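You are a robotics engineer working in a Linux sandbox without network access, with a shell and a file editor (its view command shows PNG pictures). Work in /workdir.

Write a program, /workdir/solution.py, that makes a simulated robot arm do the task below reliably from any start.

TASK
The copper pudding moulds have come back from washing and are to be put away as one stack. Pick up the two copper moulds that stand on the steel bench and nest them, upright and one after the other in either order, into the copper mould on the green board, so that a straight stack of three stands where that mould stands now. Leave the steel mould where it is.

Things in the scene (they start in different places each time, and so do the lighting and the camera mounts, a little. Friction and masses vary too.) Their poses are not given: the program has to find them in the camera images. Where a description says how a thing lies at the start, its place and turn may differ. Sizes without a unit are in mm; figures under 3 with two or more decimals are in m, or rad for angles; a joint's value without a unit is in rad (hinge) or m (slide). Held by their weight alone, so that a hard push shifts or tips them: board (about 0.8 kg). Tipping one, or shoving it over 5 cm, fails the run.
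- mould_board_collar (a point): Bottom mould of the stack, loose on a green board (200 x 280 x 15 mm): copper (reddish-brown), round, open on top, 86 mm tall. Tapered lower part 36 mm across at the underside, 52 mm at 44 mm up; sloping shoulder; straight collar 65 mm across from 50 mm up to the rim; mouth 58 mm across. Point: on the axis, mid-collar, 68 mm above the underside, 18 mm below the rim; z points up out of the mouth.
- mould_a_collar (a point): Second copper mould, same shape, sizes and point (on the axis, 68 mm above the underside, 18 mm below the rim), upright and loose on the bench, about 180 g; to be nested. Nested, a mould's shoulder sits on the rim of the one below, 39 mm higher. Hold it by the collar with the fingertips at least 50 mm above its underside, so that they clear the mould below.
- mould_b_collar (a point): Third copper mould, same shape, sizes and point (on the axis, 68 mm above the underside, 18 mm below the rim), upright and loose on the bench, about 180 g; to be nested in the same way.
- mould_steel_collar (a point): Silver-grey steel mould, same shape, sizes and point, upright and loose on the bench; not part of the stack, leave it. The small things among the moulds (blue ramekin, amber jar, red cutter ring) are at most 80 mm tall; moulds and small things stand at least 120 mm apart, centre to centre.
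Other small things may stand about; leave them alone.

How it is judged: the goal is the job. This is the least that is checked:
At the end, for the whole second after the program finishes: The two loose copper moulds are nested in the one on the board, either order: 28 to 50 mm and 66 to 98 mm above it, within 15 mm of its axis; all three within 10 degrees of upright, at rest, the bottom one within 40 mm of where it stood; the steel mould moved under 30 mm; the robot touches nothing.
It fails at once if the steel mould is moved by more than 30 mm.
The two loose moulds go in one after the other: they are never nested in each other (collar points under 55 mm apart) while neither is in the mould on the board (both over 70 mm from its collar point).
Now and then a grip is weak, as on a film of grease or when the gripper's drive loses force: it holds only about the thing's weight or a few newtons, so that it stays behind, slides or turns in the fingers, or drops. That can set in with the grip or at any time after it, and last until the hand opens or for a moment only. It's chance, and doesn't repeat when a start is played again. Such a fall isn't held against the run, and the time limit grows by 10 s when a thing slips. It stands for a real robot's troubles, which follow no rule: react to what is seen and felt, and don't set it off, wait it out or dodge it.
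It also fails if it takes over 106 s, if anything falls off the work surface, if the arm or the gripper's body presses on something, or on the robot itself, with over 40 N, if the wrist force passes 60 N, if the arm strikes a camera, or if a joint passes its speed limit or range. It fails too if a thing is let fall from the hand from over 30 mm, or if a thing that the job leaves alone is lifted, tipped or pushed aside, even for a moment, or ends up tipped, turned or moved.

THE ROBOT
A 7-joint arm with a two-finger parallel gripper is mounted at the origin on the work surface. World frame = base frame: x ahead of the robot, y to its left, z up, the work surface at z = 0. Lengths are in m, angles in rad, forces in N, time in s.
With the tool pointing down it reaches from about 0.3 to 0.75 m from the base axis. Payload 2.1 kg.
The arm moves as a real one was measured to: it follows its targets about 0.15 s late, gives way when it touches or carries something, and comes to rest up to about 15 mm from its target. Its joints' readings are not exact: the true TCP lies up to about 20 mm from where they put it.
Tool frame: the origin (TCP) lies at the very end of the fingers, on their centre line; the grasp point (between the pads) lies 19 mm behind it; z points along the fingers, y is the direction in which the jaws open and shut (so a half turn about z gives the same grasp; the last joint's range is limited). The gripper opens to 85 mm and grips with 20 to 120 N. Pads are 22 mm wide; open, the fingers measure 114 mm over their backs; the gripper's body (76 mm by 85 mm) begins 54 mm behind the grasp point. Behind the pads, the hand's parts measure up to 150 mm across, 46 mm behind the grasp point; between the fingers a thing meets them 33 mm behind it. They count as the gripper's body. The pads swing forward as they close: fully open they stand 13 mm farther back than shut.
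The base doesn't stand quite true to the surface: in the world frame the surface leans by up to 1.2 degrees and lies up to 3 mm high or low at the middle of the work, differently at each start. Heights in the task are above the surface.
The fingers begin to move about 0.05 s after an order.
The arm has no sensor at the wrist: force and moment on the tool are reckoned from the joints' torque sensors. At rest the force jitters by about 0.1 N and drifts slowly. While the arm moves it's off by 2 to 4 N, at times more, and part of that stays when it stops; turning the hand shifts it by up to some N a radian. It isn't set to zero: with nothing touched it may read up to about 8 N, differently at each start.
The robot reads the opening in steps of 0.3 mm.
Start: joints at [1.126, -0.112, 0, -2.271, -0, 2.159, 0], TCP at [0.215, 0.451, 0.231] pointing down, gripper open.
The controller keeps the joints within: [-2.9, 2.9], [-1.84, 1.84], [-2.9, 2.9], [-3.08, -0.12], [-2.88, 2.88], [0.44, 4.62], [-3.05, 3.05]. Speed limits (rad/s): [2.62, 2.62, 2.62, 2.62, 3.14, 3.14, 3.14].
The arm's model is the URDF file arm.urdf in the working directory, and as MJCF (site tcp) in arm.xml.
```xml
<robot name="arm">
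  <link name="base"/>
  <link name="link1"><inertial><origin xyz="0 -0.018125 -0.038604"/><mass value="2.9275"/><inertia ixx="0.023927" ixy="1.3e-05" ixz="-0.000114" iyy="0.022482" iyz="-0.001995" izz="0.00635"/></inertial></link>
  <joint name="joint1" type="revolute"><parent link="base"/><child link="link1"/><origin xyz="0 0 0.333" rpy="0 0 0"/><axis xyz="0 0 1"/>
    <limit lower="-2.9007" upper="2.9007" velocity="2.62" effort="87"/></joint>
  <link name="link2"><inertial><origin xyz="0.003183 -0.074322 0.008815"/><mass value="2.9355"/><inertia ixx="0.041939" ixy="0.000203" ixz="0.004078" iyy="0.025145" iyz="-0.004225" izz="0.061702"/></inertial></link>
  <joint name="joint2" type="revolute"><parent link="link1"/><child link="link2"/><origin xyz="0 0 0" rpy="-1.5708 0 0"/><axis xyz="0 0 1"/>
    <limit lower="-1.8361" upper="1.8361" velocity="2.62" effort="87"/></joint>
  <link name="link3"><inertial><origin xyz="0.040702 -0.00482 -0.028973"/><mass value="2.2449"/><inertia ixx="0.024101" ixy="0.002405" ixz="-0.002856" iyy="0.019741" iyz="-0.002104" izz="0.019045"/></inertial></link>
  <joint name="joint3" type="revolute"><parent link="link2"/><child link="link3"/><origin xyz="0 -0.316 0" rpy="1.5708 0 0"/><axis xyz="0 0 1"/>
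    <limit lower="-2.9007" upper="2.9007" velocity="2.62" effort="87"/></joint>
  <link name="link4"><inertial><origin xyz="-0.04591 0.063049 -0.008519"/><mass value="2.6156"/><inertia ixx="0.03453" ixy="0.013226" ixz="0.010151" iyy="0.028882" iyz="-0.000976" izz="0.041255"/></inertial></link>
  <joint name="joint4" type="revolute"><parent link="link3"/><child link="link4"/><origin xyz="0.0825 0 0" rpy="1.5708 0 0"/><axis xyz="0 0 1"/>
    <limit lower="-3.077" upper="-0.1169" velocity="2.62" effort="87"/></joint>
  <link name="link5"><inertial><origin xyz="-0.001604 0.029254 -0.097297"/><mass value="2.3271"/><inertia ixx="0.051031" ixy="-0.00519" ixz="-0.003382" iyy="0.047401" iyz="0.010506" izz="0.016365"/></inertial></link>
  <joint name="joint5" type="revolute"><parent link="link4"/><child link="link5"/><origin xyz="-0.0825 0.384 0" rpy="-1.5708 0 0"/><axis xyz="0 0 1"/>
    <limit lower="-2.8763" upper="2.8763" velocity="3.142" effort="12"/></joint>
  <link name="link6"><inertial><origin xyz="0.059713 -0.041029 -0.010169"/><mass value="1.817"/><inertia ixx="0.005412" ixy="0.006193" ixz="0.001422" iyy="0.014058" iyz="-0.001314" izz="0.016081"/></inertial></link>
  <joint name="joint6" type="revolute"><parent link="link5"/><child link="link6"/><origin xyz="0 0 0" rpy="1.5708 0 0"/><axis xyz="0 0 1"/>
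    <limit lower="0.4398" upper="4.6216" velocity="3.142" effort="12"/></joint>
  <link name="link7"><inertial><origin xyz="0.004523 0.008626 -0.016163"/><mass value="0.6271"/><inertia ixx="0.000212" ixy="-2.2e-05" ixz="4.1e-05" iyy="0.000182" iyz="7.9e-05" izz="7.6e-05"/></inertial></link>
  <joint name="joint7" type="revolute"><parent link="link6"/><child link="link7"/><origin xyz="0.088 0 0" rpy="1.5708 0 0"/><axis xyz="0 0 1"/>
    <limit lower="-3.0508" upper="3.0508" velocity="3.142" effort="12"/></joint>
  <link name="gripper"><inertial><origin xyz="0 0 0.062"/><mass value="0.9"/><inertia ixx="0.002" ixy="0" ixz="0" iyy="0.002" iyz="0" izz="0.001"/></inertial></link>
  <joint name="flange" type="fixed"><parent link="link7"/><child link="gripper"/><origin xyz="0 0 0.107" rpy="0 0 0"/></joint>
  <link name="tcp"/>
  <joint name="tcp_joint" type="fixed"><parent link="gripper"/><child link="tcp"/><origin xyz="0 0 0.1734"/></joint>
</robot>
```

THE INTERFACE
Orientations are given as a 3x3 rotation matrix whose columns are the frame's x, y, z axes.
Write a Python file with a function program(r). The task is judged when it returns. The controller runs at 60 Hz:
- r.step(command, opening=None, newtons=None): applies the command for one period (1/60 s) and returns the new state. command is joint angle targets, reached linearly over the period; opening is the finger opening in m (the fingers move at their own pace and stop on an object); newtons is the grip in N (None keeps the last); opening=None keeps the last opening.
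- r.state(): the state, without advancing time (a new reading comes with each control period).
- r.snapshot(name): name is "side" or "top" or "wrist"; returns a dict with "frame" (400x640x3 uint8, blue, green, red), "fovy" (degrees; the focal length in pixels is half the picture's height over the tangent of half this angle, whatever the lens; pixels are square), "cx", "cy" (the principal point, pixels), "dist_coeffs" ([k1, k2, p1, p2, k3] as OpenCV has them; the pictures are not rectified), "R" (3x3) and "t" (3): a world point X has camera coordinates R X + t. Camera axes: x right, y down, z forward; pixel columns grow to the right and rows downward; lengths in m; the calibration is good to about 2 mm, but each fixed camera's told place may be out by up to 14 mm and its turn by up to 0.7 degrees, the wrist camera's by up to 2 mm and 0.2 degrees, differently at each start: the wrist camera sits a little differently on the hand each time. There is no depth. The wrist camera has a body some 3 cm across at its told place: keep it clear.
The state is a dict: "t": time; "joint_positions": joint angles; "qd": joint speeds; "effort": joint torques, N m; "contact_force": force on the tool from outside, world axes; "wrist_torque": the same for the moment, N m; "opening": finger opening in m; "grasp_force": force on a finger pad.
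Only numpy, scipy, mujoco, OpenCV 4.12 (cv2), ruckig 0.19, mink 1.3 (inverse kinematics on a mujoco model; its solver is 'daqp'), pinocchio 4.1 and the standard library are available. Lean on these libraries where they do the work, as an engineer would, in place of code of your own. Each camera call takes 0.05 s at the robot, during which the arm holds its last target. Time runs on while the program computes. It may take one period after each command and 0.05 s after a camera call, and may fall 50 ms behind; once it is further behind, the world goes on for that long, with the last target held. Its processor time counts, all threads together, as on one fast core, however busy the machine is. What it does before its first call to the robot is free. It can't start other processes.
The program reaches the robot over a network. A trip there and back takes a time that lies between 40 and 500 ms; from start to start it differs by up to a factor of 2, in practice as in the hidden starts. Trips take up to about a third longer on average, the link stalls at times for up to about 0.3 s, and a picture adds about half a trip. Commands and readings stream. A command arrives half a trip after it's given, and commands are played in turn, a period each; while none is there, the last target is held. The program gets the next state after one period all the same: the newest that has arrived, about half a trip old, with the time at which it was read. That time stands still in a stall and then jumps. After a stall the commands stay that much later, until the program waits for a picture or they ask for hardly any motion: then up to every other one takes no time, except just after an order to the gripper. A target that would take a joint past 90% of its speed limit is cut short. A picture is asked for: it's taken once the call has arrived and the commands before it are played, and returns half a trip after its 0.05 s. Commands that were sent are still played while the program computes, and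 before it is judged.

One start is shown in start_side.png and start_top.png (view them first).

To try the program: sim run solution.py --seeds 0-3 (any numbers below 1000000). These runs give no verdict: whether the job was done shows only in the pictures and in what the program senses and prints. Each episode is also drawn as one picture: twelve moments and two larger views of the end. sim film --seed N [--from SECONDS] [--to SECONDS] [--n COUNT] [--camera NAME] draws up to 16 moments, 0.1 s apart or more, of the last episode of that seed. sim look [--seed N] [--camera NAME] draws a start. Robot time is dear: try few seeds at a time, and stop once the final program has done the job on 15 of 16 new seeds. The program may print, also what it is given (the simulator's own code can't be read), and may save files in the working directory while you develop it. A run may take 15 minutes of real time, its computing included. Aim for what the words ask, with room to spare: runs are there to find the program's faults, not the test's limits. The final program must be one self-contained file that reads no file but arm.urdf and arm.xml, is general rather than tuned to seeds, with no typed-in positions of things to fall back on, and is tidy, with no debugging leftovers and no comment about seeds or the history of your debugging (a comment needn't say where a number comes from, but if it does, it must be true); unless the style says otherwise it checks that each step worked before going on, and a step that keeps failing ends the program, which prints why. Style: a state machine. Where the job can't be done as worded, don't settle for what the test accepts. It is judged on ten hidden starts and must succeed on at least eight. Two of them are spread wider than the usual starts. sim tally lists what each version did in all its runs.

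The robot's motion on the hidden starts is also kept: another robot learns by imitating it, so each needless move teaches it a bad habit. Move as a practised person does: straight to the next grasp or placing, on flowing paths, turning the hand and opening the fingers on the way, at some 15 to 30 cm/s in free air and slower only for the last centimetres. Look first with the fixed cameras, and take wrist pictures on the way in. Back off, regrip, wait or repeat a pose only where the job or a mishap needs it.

```bash
cd /workdir; ls -la; cat arm.xml; sim --help; nproc; python -V
```

View /workdir/start_side.png

View /workdir/start_top.png

```text
total 704
drwxr-xr-x  3 agent agent   4096 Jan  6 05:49 .
drwxr-xr-x 23 root  root    4096 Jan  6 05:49 ..
-rw-r--r--  1 agent agent   3548 Jan  1  1970 arm.urdf
-rw-r--r--  1 agent agent   2521 Jan  1  1970 arm.xml
drwxr-xr-x  2 agent agent   4096 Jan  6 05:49 pics
-rw-r--r--  1 agent agent 385965 Jan  1  1970 start_side.png
-rw-r--r--  1 agent agent 309751 Jan  1  1970 start_top.png
<mujoco model="arm">
  <compiler angle="radian" eulerseq="XYZ"/>
  <worldbody>
    <body name="link1" pos="0 0 0.333" euler="0 0 0">
      <joint name="joint1" axis="0 0 1" range="-2.9007 2.9007" armature="0.135"/>
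      <inertial pos="0 -0.018125 -0.038604" mass="2.9275" fullinertia="0.023927 0.022482 0.00635 1.3e-05 -0.000114 -0.001995"/>
      <body name="link2" pos="0 0 0" euler="-1.5708 0 0">
        <joint name="joint2" axis="0 0 1" range="-1.8361 1.8361" armature="0.271"/>
        <inertial pos="0.003183 -0.074322 0.008815" mass="2.9355" fullinertia="0.041939 0.025145 0.061702 0.000203 0.004078 -0.004225"/>
        <body name="link3" pos="0 -0.316 0" euler="1.5708 0 0">
          <joint name="joint3" axis="0 0 1" range="-2.9007 2.9007" armature="0.0984"/>
          <inertial pos="0.040702 -0.00482 -0.028973" mass="2.2449" fullinertia="0.024101 0.019741 0.019045 0.002405 -0.002856 -0.002104"/>
          <body name="link4" pos="0.0825 0 0" euler="1.5708 0 0">
            <joint name="joint4" axis="0 0 1" range="-3.077 -0.1169" armature="0.0771"/>
            <inertial pos="-0.04591 0.063049 -0.008519" mass="2.6156" fullinertia="0.03453 0.028882 0.041255 0.013226 0.010151 -0.000976"/>
            <body name="link5" pos="-0.0825 0.384 0" euler="-1.5708 0 0">
              <joint name="joint5" axis="0 0 1" range="-2.8763 2.8763" armature="0.0378"/>
              <inertial pos="-0.001604 0.029254 -0.097297" mass="2.3271" fullinertia="0.051031 0.047401 0.016365 -0.00519 -0.003382 0.010506"/>
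              <body name="link6" pos="0 0 0" euler="1.5708 0 0">
                <joint name="joint6" axis="0 0 1" range="0.4398 4.6216" armature="0.0402"/>
                <inertial pos="0.059713 -0.041029 -0.010169" mass="1.817" fullinertia="0.005412 0.014058 0.016081 0.006193 0.001422 -0.001314"/>
                <body name="link7" pos="0.088 0 0" euler="1.5708 0 0">
                  <joint name="joint7" axis="0 0 1" range="-3.0508 3.0508" armature="0.0228"/>
                  <inertial pos="0.004523 0.008626 -0.016163" mass="0.6271" fullinertia="0.000212 0.000182 7.6e-05 -2.2e-05 4.1e-05 7.9e-05"/>
                  <body name="gripper" pos="0 0 0.107" euler="0 0 0">
                    <inertial pos="0 0 0.062" mass="0.9" diaginertia="0.002 0.002 0.001"/>
                    <site name="tcp" pos="0 0 0.1734"/>
                  </body>
                </body>
              </body>
            </body>
          </body>
        </body>
      </body>
    </body>
  </worldbody>
</mujoco>usage: sim [-h] {run,look,film,tally} ...

positional arguments:
  {run,look,film,tally}

options:
  -h, --help            show this help message and exit
4
Python 3.13.15
```

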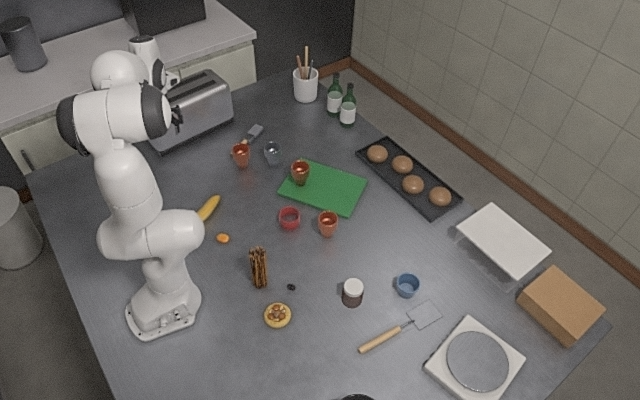

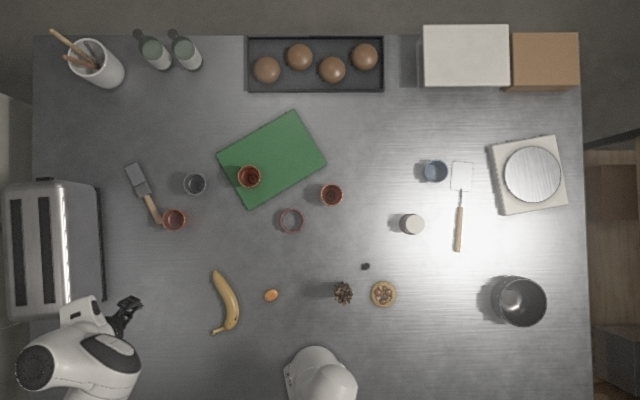

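```bash
cd /workdir; for c in run look film tally; do sim $c --help; done; ls pics; sim look --seed 1; sim look --seed 1 --camera wrist; ls pics
```

```text
usage: sim run [-h] [--seeds SEEDS] [--film] program

positional arguments:
  program

options:
  -h, --help     show this help message and exit
  --seeds SEEDS
  --film
usage: sim look [-h] [--seed SEED] [--camera CAMERA]

options:
  -h, --help       show this help message and exit
  --seed SEED
  --camera CAMERA
usage: sim film [-h] [--seed SEED] [--from START] [--to STOP] [--n N]
                [--camera CAMERA]

options:
  -h, --help       show this help message and exit
  --seed SEED
  --from START
  --to STOP
  --n N
  --camera CAMERA
usage: sim tally [-h] [program]

positional arguments:
  program

options:
  -h, --help  show this help message and exit
picture: /workdir/pics/look_1.png
picture: /workdir/pics/look_2.png
look_1.png
look_2.png
```

View /workdir/pics/look_1.png

View /workdir/pics/look_2.png

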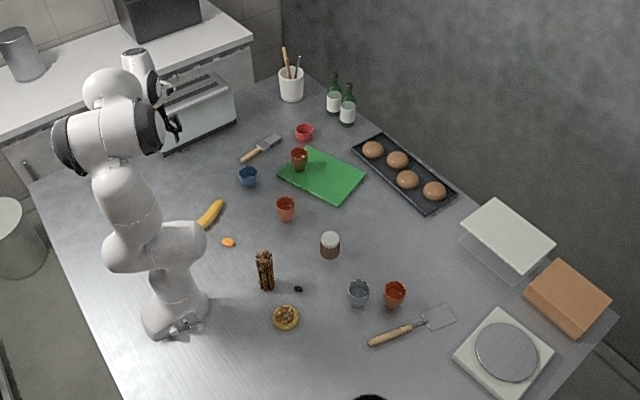

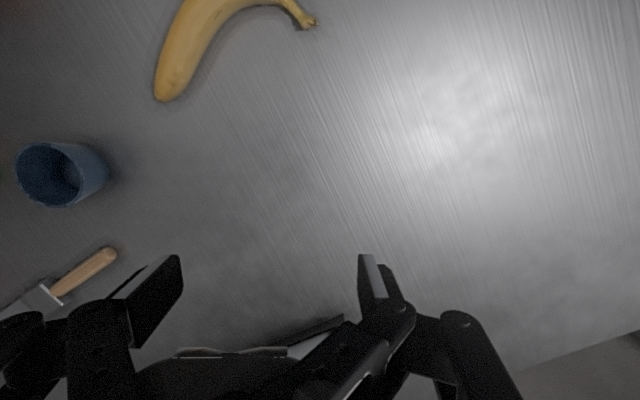

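```bash
cd /workdir; mkdir -p data; cat > probe0.py <<'E'
import pickle, numpy as np, time, os
def program(r):
    s=r.state(); out={'s':s}
    ts=[s['t']]
    for n in ('top','side','wrist'):
        out[n]=r.snapshot(n); ts.append(r.state()['t'])
    print(ts, s)
    pickle.dump(out,open('/workdir/data/p_%d.pkl'%time.time_ns(),'wb'))
E
time sim run probe0.py --seeds 0-11; ls data pics
```

```text
seed 0: ran (2.43 s)
  peaks (forces smoothed over 0.04 s; joint_speed as a share of its limit): {'wrist_N': 0.05, 'joint_speed': 0.0}
  printed:
    [0.0, 0.2583, 0.6583, 1.0083] {'t': 0.0, 'joint_positions': array([ 1.12599878e+00, -1.08478084e-01,  8.15137424e-05, -2.27021571e+00,
           -1.41874173e-07,  2.15930230e+00,  4.32058074e-06]), 'qd': array([-0.00222022, -0.00057302, -0.00170351,  0.00049996,  0.0011669 ,
            0.00320076,  0.00057598]), 'effort': array([  0.39907994, -29.47138621,   0.24327042,  23.58703842,
             0.87722551,   1.93155758,  -0.20627541]), 'contact_force': array([ 2.06215927,  2.49398092, -4.08367806]), 'wrist_torque': array([ 0.30627162, -0.52125473, -0.16506235]), 'grasp_force': 0.0, 'opening': 0.08544900000000001}
seed 1: ran (2.66 s)
  peaks (forces smoothed over 0.04 s; joint_speed as a share of its limit): {'wrist_N': 0.05, 'joint_speed': 0.0}
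  printed:
    [0.0, 0.3083, 0.7667, 1.225] {'t': 0.0, 'joint_positions': array([ 1.12600898e+00, -1.08444806e-01,  1.40246513e-04, -2.27021243e+00,
            6.80515807e-07,  2.15931562e+00, -1.29095207e-06]), 'qd': array([-0.00186786, -0.00017802,  0.00204686,  0.00149987,  0.00152895,
            0.0015787 ,  0.00067592]), 'effort': array([  0.46821621, -27.74160654,   0.32099348,  24.65215196,
             0.63283077,   3.05494648,  -0.22899188]), 'contact_force': array([-0.03458803, -3.42531048, -1.0813003 ]), 'wrist_torque': array([-0.16079057,  0.05241787, -0.18310396]), 'grasp_force': 0.0, 'opening': 0.08544900000000001}
seed 2: ran (2.39 s)
  peaks (forces smoothed over 0.04 s; joint_speed as a share of its limit): {'wrist_N': 0.04, 'joint_speed': 0.0}
  printed:
    [0.0, 0.25, 0.6, 0.9833] {'t': 0.0, 'joint_positions': array([ 1.12600408e+00, -1.08481624e-01,  6.42990944e-05, -2.27021709e+00,
           -2.27192852e-06,  2.15931020e+00,  5.53914913e-07]), 'qd': array([ 0.00109852,  0.00086287,  0.00131557, -0.00095182,  0.00120739,
            0.00041966, -0.00032389]), 'effort': array([ -0.0320149 , -29.63193643,  -0.11976701,  24.78566326,
             0.3948824 ,   2.74480782,  -0.08457614]), 'contact_force': array([-0.16732008, -0.44383971, -3.78333005]), 'wrist_torque': array([ 0.16377386,  0.25117231, -0.03857753]), 'grasp_force': 0.0, 'opening': 0.08544900000000001}
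seed 3: ran (2.48 s)
  peaks (forces smoothed over 0.04 s; joint_speed as a share of its limit): {'wrist_N': 0.05, 'joint_speed': 0.0}
  printed:
    [0.0, 0.2833, 0.6917, 1.075] {'t': 0.0, 'joint_positions': array([ 1.12600132e+00, -1.08482550e-01, -6.82242689e-07, -2.27021888e+00,
            4.34837526e-06,  2.15930574e+00,  1.56878875e-06]), 'qd': array([ 1.00551396e-04,  1.06999248e-03, -2.31564018e-04, -9.22351612e-04,
            4.53865503e-05, -7.83349057e-04, -3.69301658e-04]), 'effort': array([  0.97751516, -27.0001548 ,   0.89965471,  21.85468673,
             0.75456851,   1.99798456,  -0.07594771]), 'contact_force': array([1.49571207, 0.68947726, 1.49812939]), 'wrist_torque': array([ 0.0900513 , -0.1353567 , -0.03611634]), 'grasp_force': 0.0, 'opening': 0.08544900000000001}
seed 4: ran (2.71 s)
  peaks (forces smoothed over 0.04 s; joint_speed as a share of its limit): {'wrist_N': 0.05, 'joint_speed': 0.0}
  printed:
    [0.0, 0.325, 0.8, 1.275] {'t': 0.0, 'joint_positions': array([ 1.12600516e+00, -1.08445277e-01,  1.07139772e-04, -2.27020905e+00,
            1.16472961e-06,  2.15931364e+00, -4.41084451e-06]), 'qd': array([-6.81267554e-04, -1.21388927e-03, -1.15884304e-03,  6.45215192e-04,
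            9.67801203e-04, -5.62616480e-04, -4.03982220e-05]), 'effort': array([ -1.82940907, -27.93232195,  -1.92889979,  24.75544509,
            -0.12090733,   3.23135858,  -0.32511065]), 'contact_force': array([-4.51123061, -1.00998732, -1.0009122 ]), 'wrist_torque': array([-0.08396364,  0.68194248, -0.26636435]), 'grasp_force': 0.0, 'opening': 0.08544900000000001}
seed 5: ran (2.42 s)
  peaks (forces smoothed over 0.04 s; joint_speed as a share of its limit): {'wrist_N': 0.03, 'joint_speed': 0.0}
  printed:
    [0.0, 0.2417, 0.625, 1.0083] {'t': 0.0, 'joint_positions': array([ 1.12600439e+00, -1.08485780e-01,  9.25110575e-05, -2.27022085e+00,
            1.79298351e-06,  2.15930289e+00, -5.44187325e-06]), 'qd': array([-1.08823082e-03, -2.07158234e-03,  1.94812444e-04, -8.59562543e-07,
            6.81372435e-04, -2.37397836e-03, -9.60291017e-04]), 'effort': array([ -0.22280306, -28.69692156,  -0.39603946,  24.58169798,
             1.39961537,   3.3739832 ,   0.52316488]), 'contact_force': array([-0.0405889 , -2.71100134, -0.75111569]), 'wrist_torque': array([-0.78387237, -0.14295197,  0.56879435]), 'grasp_force': 0.0, 'opening': 0.08544900000000001}
seed 6: ran (2.2 s)
  peaks (forces smoothed over 0.04 s; joint_speed as a share of its limit): {'wrist_N': 0.04, 'joint_speed': 0.0}
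  printed:
    [0.0, 0.175, 0.5167, 0.8167] {'t': 0.0, 'joint_positions': array([ 1.12600582e+00, -1.08457255e-01,  1.38086536e-04, -2.27021341e+00,
           -3.15328994e-06,  2.15931568e+00, -3.31436510e-07]), 'qd': array([-1.12066046e-04, -7.19602655e-04, -7.52937487e-04,  1.11942229e-03,
            5.94316351e-04, -5.85004504e-04,  7.21522479e-05]), 'effort': array([ -1.72785096, -27.02305418,  -1.86266887,  21.80571135,
             0.4205366 ,   1.65951796,   0.12799674]), 'contact_force': array([-0.69509693,  3.7852493 ,  0.29987695]), 'wrist_torque': array([0.50981103, 0.08054168, 0.17581273]), 'grasp_force': 0.0, 'opening': 0.08544900000000001}
seed 7: ran (2.48 s)
  peaks (forces smoothed over 0.04 s; joint_speed as a share of its limit): {'wrist_N': 0.04, 'joint_speed': 0.0}
  printed:
    [0.0, 0.2667, 0.675, 1.0667] {'t': 0.0, 'joint_positions': array([ 1.12599861e+00, -1.08488661e-01,  4.03816086e-05, -2.27022390e+00,
            1.33714495e-06,  2.15930218e+00, -8.37835628e-07]), 'qd': array([-1.94516178e-05, -8.17937238e-06,  1.63746031e-03, -1.18289099e-03,
            9.74564391e-04,  7.50019754e-04, -2.02653160e-04]), 'effort': array([  0.99953976, -27.95946169,   0.86560826,  23.61526999,
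             0.90851753,   2.80432867,  -0.0447303 ]), 'contact_force': array([ 0.88749079, -2.57100245,  0.10989964]), 'wrist_torque': array([-0.29491839, -0.0969599 ,  0.00825081]), 'grasp_force': 0.0, 'opening': 0.08544900000000001}
seed 8: ran (2.29 s)
  peaks (forces smoothed over 0.04 s; joint_speed as a share of its limit): {'wrist_N': 0.04, 'joint_speed': 0.0}
  printed:
    [0.0, 0.225, 0.5583, 0.9083] {'t': 0.0, 'joint_positions': array([ 1.12600260e+00, -1.08454243e-01,  7.90966539e-05, -2.27021112e+00,
            3.08841476e-06,  2.15931642e+00,  1.87719384e-06]), 'qd': array([-6.47695954e-05,  2.11694699e-04, -1.30471010e-04,  3.34788094e-04,
            5.82846128e-04, -1.77779834e-03, -1.80595929e-03]), 'effort': array([-2.29183225e-01, -2.61271441e+01, -3.54687310e-01,  2.23558774e+01,
            5.74734598e-01,  2.49319287e+00, -5.60540191e-03]), 'contact_force': array([-0.40275921, -0.78730585,  2.70005295]), 'wrist_torque': array([-0.11544454,  0.2103769 ,  0.0371162 ]), 'grasp_force': 0.0, 'opening': 0.08544900000000001}
seed 9: ran (2.69 s)
  peaks (forces smoothed over 0.04 s; joint_speed as a share of its limit): {'wrist_N': 0.04, 'joint_speed': 0.0}
  printed:
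    [0.0, 0.325, 0.775, 1.2667] {'t': 0.0, 'joint_positions': array([ 1.12600807e+00, -1.08442779e-01,  1.11616074e-04, -2.27020530e+00,
           -3.02739240e-06,  2.15931858e+00,  4.13266327e-07]), 'qd': array([-6.02292851e-04, -4.27465322e-04, -2.80064020e-04, -1.10800633e-03,
           -5.21439301e-05,  3.79472330e-04,  4.44189865e-04]), 'effort': array([ -0.69678652, -27.44243874,  -0.84285025,  23.86374081,
             0.71777808,   2.55492017,  -0.03172931]), 'contact_force': array([-1.19996756, -0.73053862, -0.97656394]), 'wrist_torque': array([ 0.06529202, -0.12515598,  0.01949568]), 'grasp_force': 0.0, 'opening': 0.08544900000000001}
seed 10: ran (2.25 s)
  peaks (forces smoothed over 0.04 s; joint_speed as a share of its limit): {'wrist_N': 0.03, 'joint_speed': 0.0}
  printed:
    [0.0, 0.2417, 0.5417, 0.8667] {'t': 0.0, 'joint_positions': array([ 1.12600978e+00, -1.08458159e-01,  1.44698146e-04, -2.27021108e+00,
            2.03215743e-06,  2.15930913e+00, -2.57180438e-06]), 'qd': array([ 0.00109617, -0.00057163,  0.00080196,  0.00017918,  0.00017875,
           -0.00084318, -0.0009092 ]), 'effort': array([ -1.44116014, -27.24540715,  -1.65203057,  21.35762476,
             1.3676891 ,   2.48025702,   0.57246264]), 'contact_force': array([1.55411298, 4.94802811, 2.88053529]), 'wrist_torque': array([-0.96378009, -0.06405272,  0.62785909]), 'grasp_force': 0.0, 'opening': 0.08544900000000001}
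seed 11: ran (2.5 s)
  peaks (forces smoothed over 0.04 s; joint_speed as a share of its limit): {'wrist_N': 0.04, 'joint_speed': 0.0}
  printed:
    [0.0, 0.2667, 0.6833, 1.0583] {'t': 0.0, 'joint_positions': array([ 1.12600376e+00, -1.08458421e-01,  6.61715647e-06, -2.27022276e+00,
            2.15293619e-06,  2.15931474e+00, -5.45466254e-07]), 'qd': array([-1.93681122e-03, -1.72794663e-03, -8.07168293e-05, -3.25264421e-05,
            1.80292808e-04, -9.23416249e-04, -1.33978521e-03]), 'effort': array([ -1.30169648, -28.69193131,  -1.42916869,  24.13033648,
             0.69807228,   2.68752987,   0.09028625]), 'contact_force': array([-2.27068606,  1.82970587, -2.24474505]), 'wrist_torque': array([-0.15397628, -0.03057005,  0.13301333]), 'grasp_force': 0.0, 'opening': 0.08544900000000001}
12 run
data:
p_1799214629517875665.pkl
p_1799214630190111315.pkl
p_1799214630279767531.pkl
p_1799214630402732447.pkl
p_1799214635624177028.pkl
p_1799214635755457498.pkl
p_1799214636425405891.pkl
p_1799214636465709344.pkl
p_1799214640907775577.pkl
p_1799214641697863193.pkl
p_1799214641894332532.pkl
p_1799214642103384008.pkl

pics:
look_1.png
look_2.png

real	0m17.837s
user	0m0.025s
sys	0m0.004s
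```

```bash
cd /workdir; cat > v0.py <<'E'
import pickle,glob,numpy as np,cv2,mujoco
np.set_printoptions(precision=4,suppress=True,linewidth=150)
m=mujoco.MjModel.from_xml_path('arm.xml');d=mujoco.MjData(m)
T=[];S=[]
for i,f in enumerate(sorted(glob.glob('data/p_*.pkl'))):
    o=pickle.load(open(f,'rb'))
    d.qpos[:]=o['s']['joint_positions'];mujoco.mj_kinematics(m,d)
    p=d.site_xpos[0];R=d.site_xmat[0].reshape(3,3)
    for n in ('top','side','wrist'):
        c=o[n];C=-c['R'].T@c['t']
        if i<4: print(n,c['fovy'],c['cx'],c['cy'],np.array(c['dist_coeffs']),C,c['R'][2], list(c.keys()) if i==0 else '')
    print('  hand',R.T@(C-p),(R.T@c['R'].T).ravel())
    T.append(o['top']['frame'][60:340,80:560]);S.append(o['side']['frame'][80:360,100:580])
print(p,R)
g=lambda L:np.vstack([np.hstack(L[i:i+3]) for i in range(0,12,3)])
cv2.imwrite('pics/T.png',g(T));cv2.imwrite('pics/S.png',g(S))
E
python v0.py
```

View /workdir/pics/T.png

View /workdir/pics/S.png

```text
top 52.42342848808883 316.6498613458724 203.3906270231557 [0.0091 0.     0.     0.     0.    ] [0.4419 0.0253 1.243 ] [ 0.0591 -0.0198 -0.9981] ['frame', 'fovy', 'cx', 'cy', 'dist_coeffs', 'R', 't']
side 47.80139494247354 314.4604132695625 203.00649251662392 [-0.0917  0.      0.      0.      0.    ] [-0.0505 -0.7477  1.2361] [ 0.3771  0.5136 -0.7707] ['frame', 'fovy', 'cx', 'cy', 'dist_coeffs', 'R', 't']
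wrist 67.91734985854434 321.02299843030187 200.5744006876547 [0.0157 0.     0.     0.     0.    ] [0.1622 0.3948 0.3727] [ 0.1234  0.2596 -0.9578] ['frame', 'fovy', 'cx', 'cy', 'dist_coeffs', 'R', 't']
  hand [-0.0741 -0.0234 -0.1425] [-0.0004  0.9571  0.2898 -1.     -0.0003 -0.0003 -0.0002 -0.2898  0.9571]
top 52.42342848808883 316.6498613458724 203.3906270231557 [0.0091 0.     0.     0.     0.    ] [ 0.4217 -0.0259  1.2507] [ 0.0753  0.0466 -0.9961] 
side 47.80139494247354 314.4604132695625 203.00649251662392 [-0.0917  0.      0.      0.      0.    ] [-0.088  -0.7503  1.2224] [ 0.416   0.5286 -0.7399] 
wrist 67.91734985854434 321.02299843030187 200.5744006876547 [0.0157 0.     0.     0.     0.    ] [0.1622 0.3948 0.3727] [ 0.1234  0.2596 -0.9578] 
  hand [-0.0741 -0.0234 -0.1425] [-0.0004  0.9571  0.2898 -1.     -0.0003 -0.0003 -0.0002 -0.2898  0.9571]
top 52.42342848808883 316.6498613458724 203.3906270231557 [0.0091 0.     0.     0.     0.    ] [ 0.4287 -0.0189  1.2793] [ 0.0521  0.0073 -0.9986] 
side 47.80139494247354 314.4604132695625 203.00649251662392 [-0.0917  0.      0.      0.      0.    ] [-0.0945 -0.7345  1.2073] [ 0.4077  0.5138 -0.7549] 
wrist 67.91734985854434 321.02299843030187 200.5744006876547 [0.0157 0.     0.     0.     0.    ] [0.1622 0.3948 0.3727] [ 0.1234  0.2596 -0.9578] 
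  hand [-0.0741 -0.0234 -0.1425] [-0.0004  0.9571  0.2898 -1.     -0.0003 -0.0003 -0.0002 -0.2898  0.9571]
top 52.42342848808883 316.6498613458724 203.3906270231557 [0.0091 0.     0.     0.     0.    ] [ 0.4323 -0.0139  1.2688] [ 0.0717  0.013  -0.9973] 
side 47.80139494247354 314.4604132695625 203.00649251662392 [-0.0917  0.      0.      0.      0.    ] [-0.0872 -0.7593  1.2236] [ 0.4009  0.5155 -0.7573] 
wrist 67.91734985854434 321.02299843030187 200.5744006876547 [0.0157 0.     0.     0.     0.    ] [0.1622 0.3948 0.3727] [ 0.1234  0.2596 -0.9578] 
  hand [-0.0741 -0.0234 -0.1425] [-0.0004  0.9571  0.2898 -1.     -0.0003 -0.0003 -0.0002 -0.2898  0.9571]
  hand [-0.0741 -0.0234 -0.1425] [-0.0004  0.9571  0.2898 -1.     -0.0003 -0.0003 -0.0002 -0.2898  0.9571]
  hand [-0.0741 -0.0234 -0.1425] [-0.0004  0.9571  0.2898 -1.     -0.0003 -0.0003 -0.0002 -0.2898  0.9571]
  hand [-0.0741 -0.0234 -0.1425] [-0.0004  0.9571  0.2898 -1.     -0.0003 -0.0003 -0.0002 -0.2898  0.9571]
  hand [-0.0741 -0.0234 -0.1425] [-0.0004  0.9571  0.2898 -1.     -0.0003 -0.0003 -0.0002 -0.2898  0.9571]
  hand [-0.0741 -0.0234 -0.1425] [-0.0004  0.9571  0.2898 -1.     -0.0003 -0.0003 -0.0002 -0.2898  0.9571]
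  hand [-0.0741 -0.0234 -0.1425] [-0.0004  0.9571  0.2898 -1.     -0.0003 -0.0003 -0.0002 -0.2898  0.9571]
  hand [-0.0741 -0.0234 -0.1425] [-0.0004  0.9571  0.2898 -1.     -0.0003 -0.0003 -0.0002 -0.2898  0.9571]
  hand [-0.0741 -0.0234 -0.1425] [-0.0004  0.9571  0.2898 -1.     -0.0003 -0.0003 -0.0002 -0.2898  0.9571]
[0.2151 0.4513 0.23  ] [[ 0.4303  0.9027 -0.0011]
 [ 0.9027 -0.4303 -0.0022]
 [-0.0024 -0.     -1.    ]]
```

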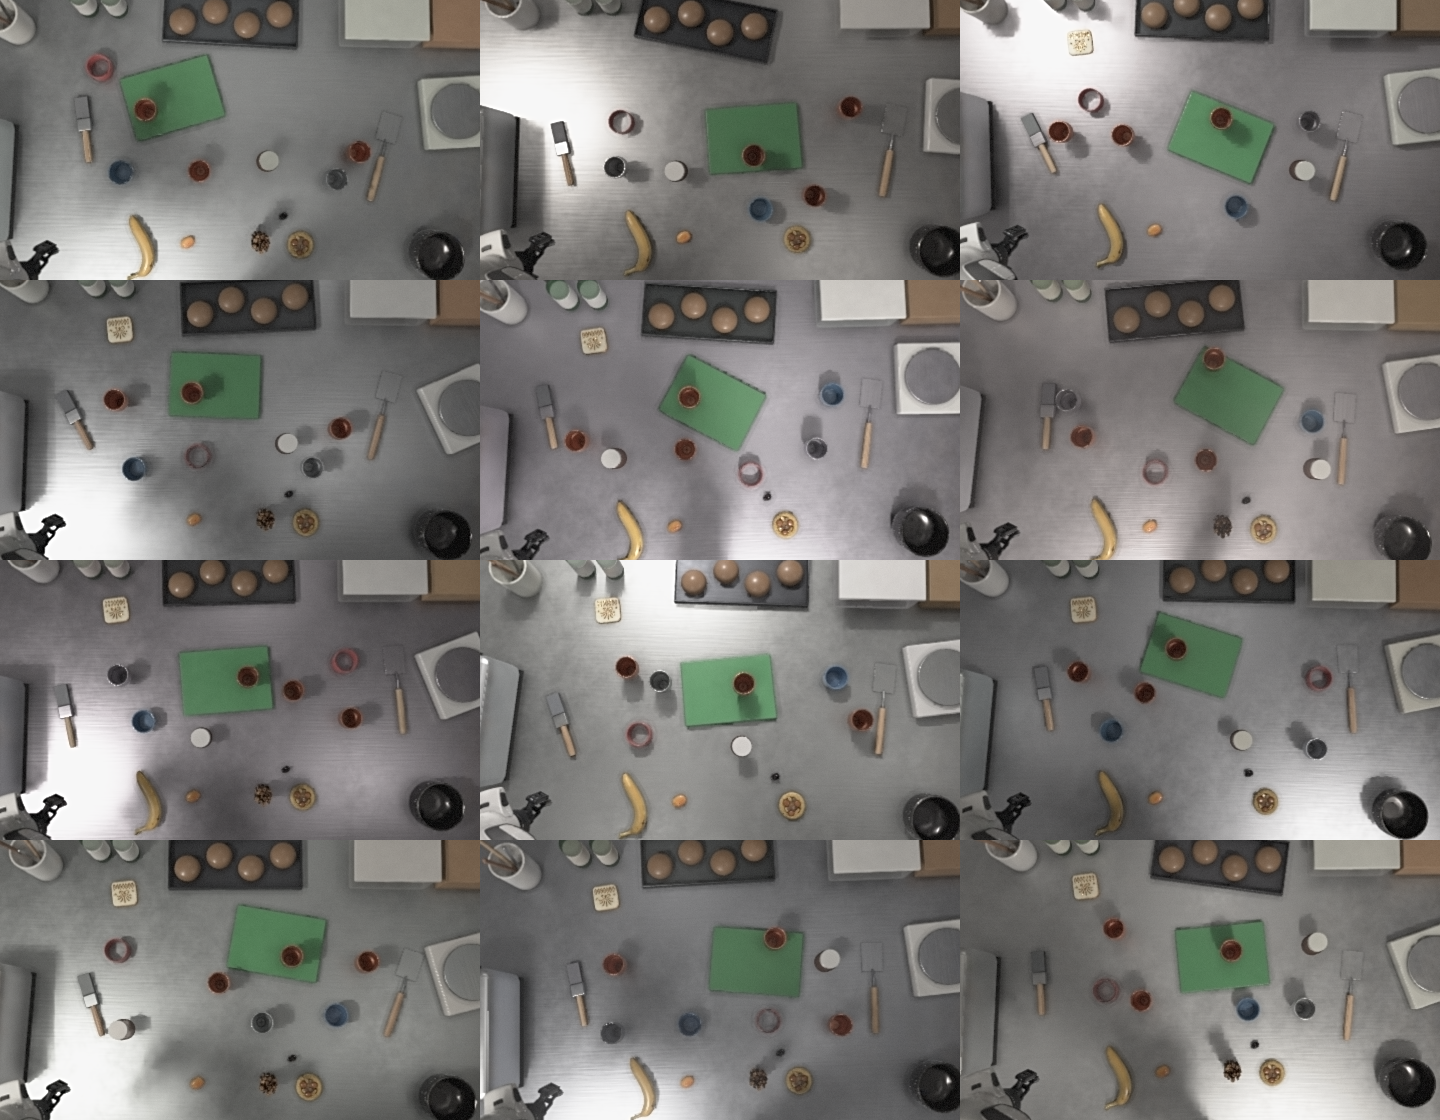

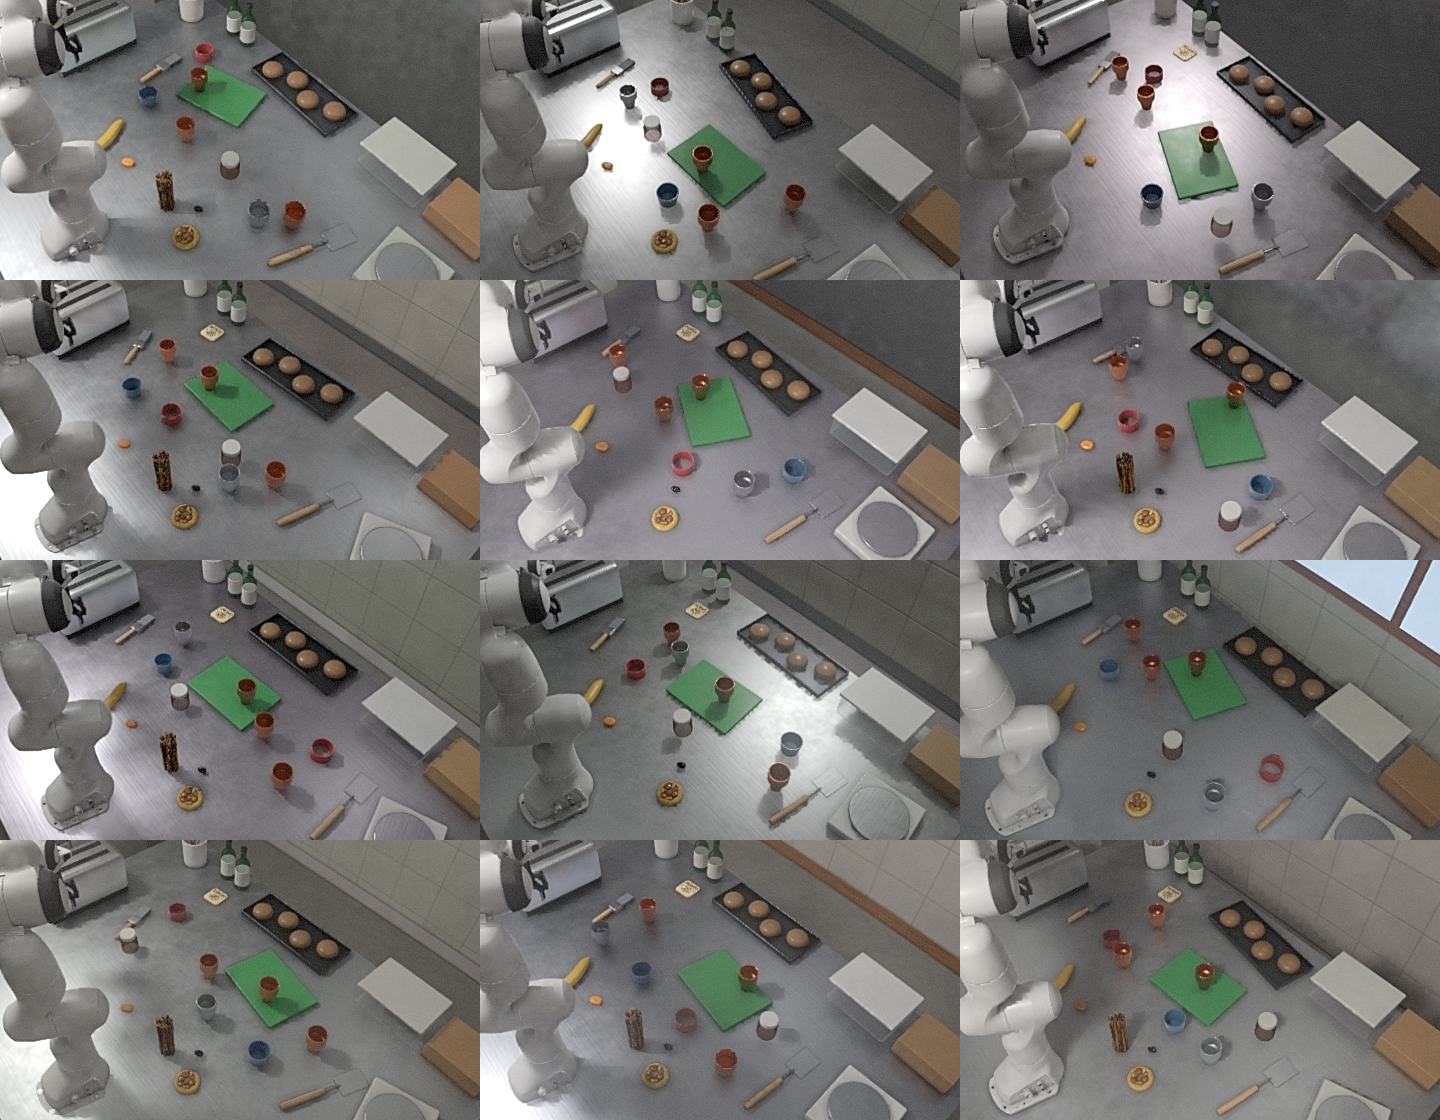

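```bash
cd /workdir; cat > v1.py <<'E'
import pickle,glob,numpy as np,cv2
rows=[]
for i,f in enumerate(sorted(glob.glob('data/p_*.pkl'))):
    o=pickle.load(open(f,'rb'))
    im=o['top']['frame']; b=cv2.GaussianBlur(im,(0,0),1.0).astype(float)+1
    red=(b[...,2]-b[...,1])/(b[...,2]+b[...,1])
    m=(red>0.13).astype(np.uint8); m[:90]=0;m[:,:130]=0;m[:,490:]=0
    m=cv2.morphologyEx(m,cv2.MORPH_CLOSE,np.ones((3,3)))
    n,l,st,c=cv2.connectedComponentsWithStats(m)
    row=[]
    for k in np.argsort(-st[1:,4])[:7]+1:
        if st[k,4]<40: continue
        x,y=c[k].astype(int); px=im[l==k].astype(float); B,G,R=np.median(px,0)
        print(i,(int(x),int(y)),st[k,2:],B,G,R,'red %.2f hue %.2f'%((R-G)/(R+G),(G-B)/(R-B)))
        row.append(cv2.resize(im[y-18:y+18,x-18:x+18],None,fx=3,fy=3,interpolation=cv2.INTER_CUBIC))
    row+=[np.zeros((108,108,3),np.uint8)]*(7-len(row)); rows.append(np.hstack(row))
cv2.imwrite('pics/Z.png',np.hstack([np.vstack(rows[:6]),np.vstack(rows[6:])]))
E
python v1.py
```

View /workdir/pics/Z.png

```text
0 (178, 127) [ 27  27 390] 69.0 71.0 105.5 red 0.20 hue 0.05
0 (438, 211) [ 22  20 352] 31.0 40.0 71.0 red 0.28 hue 0.23
0 (278, 230) [ 21  20 329] 32.0 41.0 71.0 red 0.27 hue 0.23
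0 (224, 169) [ 20  20 301] 31.0 41.0 72.0 red 0.27 hue 0.24
0 (341, 302) [11  9 56] 30.0 41.0 57.0 red 0.16 hue 0.41
0 (268, 302) [ 7  7 42] 107.5 152.0 208.0 red 0.16 hue 0.44
1 (450, 166) [ 23  21 365] 23.0 29.0 53.0 red 0.29 hue 0.20
1 (414, 255) [ 22  21 348] 24.0 30.0 51.5 red 0.26 hue 0.22
1 (353, 215) [ 19  19 288] 21.0 27.0 47.0 red 0.27 hue 0.23
1 (396, 299) [ 16  16 145] 47.0 67.0 91.0 red 0.15 hue 0.45
1 (284, 297) [11 10 83] 72.0 110.0 155.0 red 0.17 hue 0.46
1 (212, 178) [10 15 49] 35.0 37.0 56.0 red 0.20 hue 0.10
2 (179, 191) [ 23  19 344] 29.0 37.0 70.0 red 0.31 hue 0.20
2 (242, 194) [ 21  20 313] 31.0 40.0 71.0 red 0.28 hue 0.23
2 (340, 177) [ 18  18 261] 28.0 38.0 64.0 red 0.25 hue 0.28
2 (202, 156) [12 16 64] 40.0 40.0 65.0 red 0.24 hue 0.00
2 (274, 290) [10  8 58] 81.0 123.5 171.0 red 0.16 hue 0.47
3 (194, 179) [ 22  20 325] 25.0 32.0 61.0 red 0.31 hue 0.19
3 (420, 207) [ 21  19 322] 28.0 35.0 60.0 red 0.26 hue 0.22
3 (271, 172) [ 18  18 271] 26.0 34.0 60.0 red 0.28 hue 0.24
3 (346, 299) [13 14 78] 19.5 27.5 39.0 red 0.17 hue 0.41
3 (274, 299) [ 8  8 46] 66.5 97.0 133.0 red 0.16 hue 0.46
4 (175, 220) [ 23  20 354] 38.0 49.0 87.5 red 0.28 hue 0.22
4 (284, 229) [ 20  21 323] 37.0 47.0 77.0 red 0.24 hue 0.25
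4 (288, 176) [ 19  18 271] 34.0 46.0 77.0 red 0.25 hue 0.28
4 (274, 306) [10  8 58] 97.0 139.0 186.0 red 0.14 hue 0.47
5 (201, 216) [ 22  21 341] 45.0 52.0 80.0 red 0.21 hue 0.20
5 (325, 239) [ 20  19 287] 50.0 56.0 78.0 red 0.16 hue 0.21
5 (333, 137) [ 18  19 267] 40.0 50.0 74.0 red 0.19 hue 0.29
5 (270, 305) [ 9  6 46] 116.0 159.0 212.5 red 0.14 hue 0.45
6 (424, 160) [ 28  24 323] 67.0 67.0 98.0 red 0.19 hue 0.00
6 (430, 217) [ 21  20 320] 25.0 33.0 56.0 red 0.26 hue 0.26
6 (373, 189) [ 20  19 305] 26.0 33.0 54.0 red 0.24 hue 0.25
6 (327, 175) [ 18  17 245] 24.0 32.0 53.0 red 0.25 hue 0.28
6 (342, 295) [13 11 70] 29.5 40.5 55.0 red 0.15 hue 0.43
6 (379, 297) [11 15 67] 44.0 63.0 87.0 red 0.16 hue 0.44
6 (273, 296) [ 9  9 59] 56.0 81.0 112.0 red 0.16 hue 0.45
7 (461, 219) [ 22  20 337] 26.0 34.0 62.0 red 0.29 hue 0.22
7 (226, 166) [ 19  18 284] 24.5 33.0 61.0 red 0.30 hue 0.23
7 (343, 182) [ 18  18 253] 26.0 35.0 60.0 red 0.26 hue 0.26
7 (391, 305) [ 17  16 132] 58.5 83.0 112.0 red 0.15 hue 0.46
7 (230, 232) [ 9 19 81] 59.0 60.0 87.0 red 0.18 hue 0.04
7 (279, 301) [10  8 63] 91.0 135.0 189.0 red 0.17 hue 0.45
8 (197, 171) [ 21  19 317] 22.0 28.0 51.0 red 0.29 hue 0.21
8 (264, 192) [ 20  20 295] 23.0 29.0 50.0 red 0.27 hue 0.22
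8 (295, 147) [ 18  19 259] 21.0 29.0 50.0 red 0.27 hue 0.28
8 (446, 175) [ 13  20 113] 44.0 44.0 68.0 red 0.21 hue 0.00
8 (274, 298) [ 9  9 63] 68.0 100.0 139.0 red 0.16 hue 0.45
8 (429, 181) [ 9 15 54] 64.0 64.0 89.0 red 0.16 hue 0.00
9 (447, 181) [ 21  20 315] 26.0 35.0 63.0 red 0.29 hue 0.24
9 (298, 202) [ 19  20 289] 28.0 37.0 62.0 red 0.25 hue 0.26
9 (371, 175) [ 18  18 262] 26.0 36.0 59.5 red 0.25 hue 0.30
9 (348, 304) [14 11 84] 23.0 35.0 49.0 red 0.17 hue 0.46
9 (188, 166) [11 16 72] 42.0 43.0 66.5 red 0.21 hue 0.04
9 (391, 308) [11 14 66] 49.0 70.0 93.0 red 0.14 hue 0.48
9 (277, 302) [ 9  7 49] 67.0 98.0 138.0 red 0.17 hue 0.44
10 (440, 244) [ 22  20 335] 37.0 44.0 71.0 red 0.23 hue 0.21
10 (213, 183) [ 19  19 294] 42.0 48.0 77.0 red 0.23 hue 0.17
10 (375, 157) [ 19  19 289] 36.0 45.0 72.0 red 0.23 hue 0.25
11 (260, 220) [ 20  20 318] 31.0 39.0 68.0 red 0.27 hue 0.22
11 (233, 148) [ 20  19 317] 28.0 37.0 66.0 red 0.28 hue 0.24
11 (350, 170) [ 19  19 270] 29.0 38.5 66.0 red 0.26 hue 0.26
11 (390, 293) [ 16  15 102] 54.0 78.0 107.0 red 0.16 hue 0.45
11 (352, 290) [13 10 62] 16.0 26.5 41.0 red 0.21 hue 0.42
11 (282, 291) [ 9  8 57] 54.0 80.0 110.0 red 0.16 hue 0.46
```

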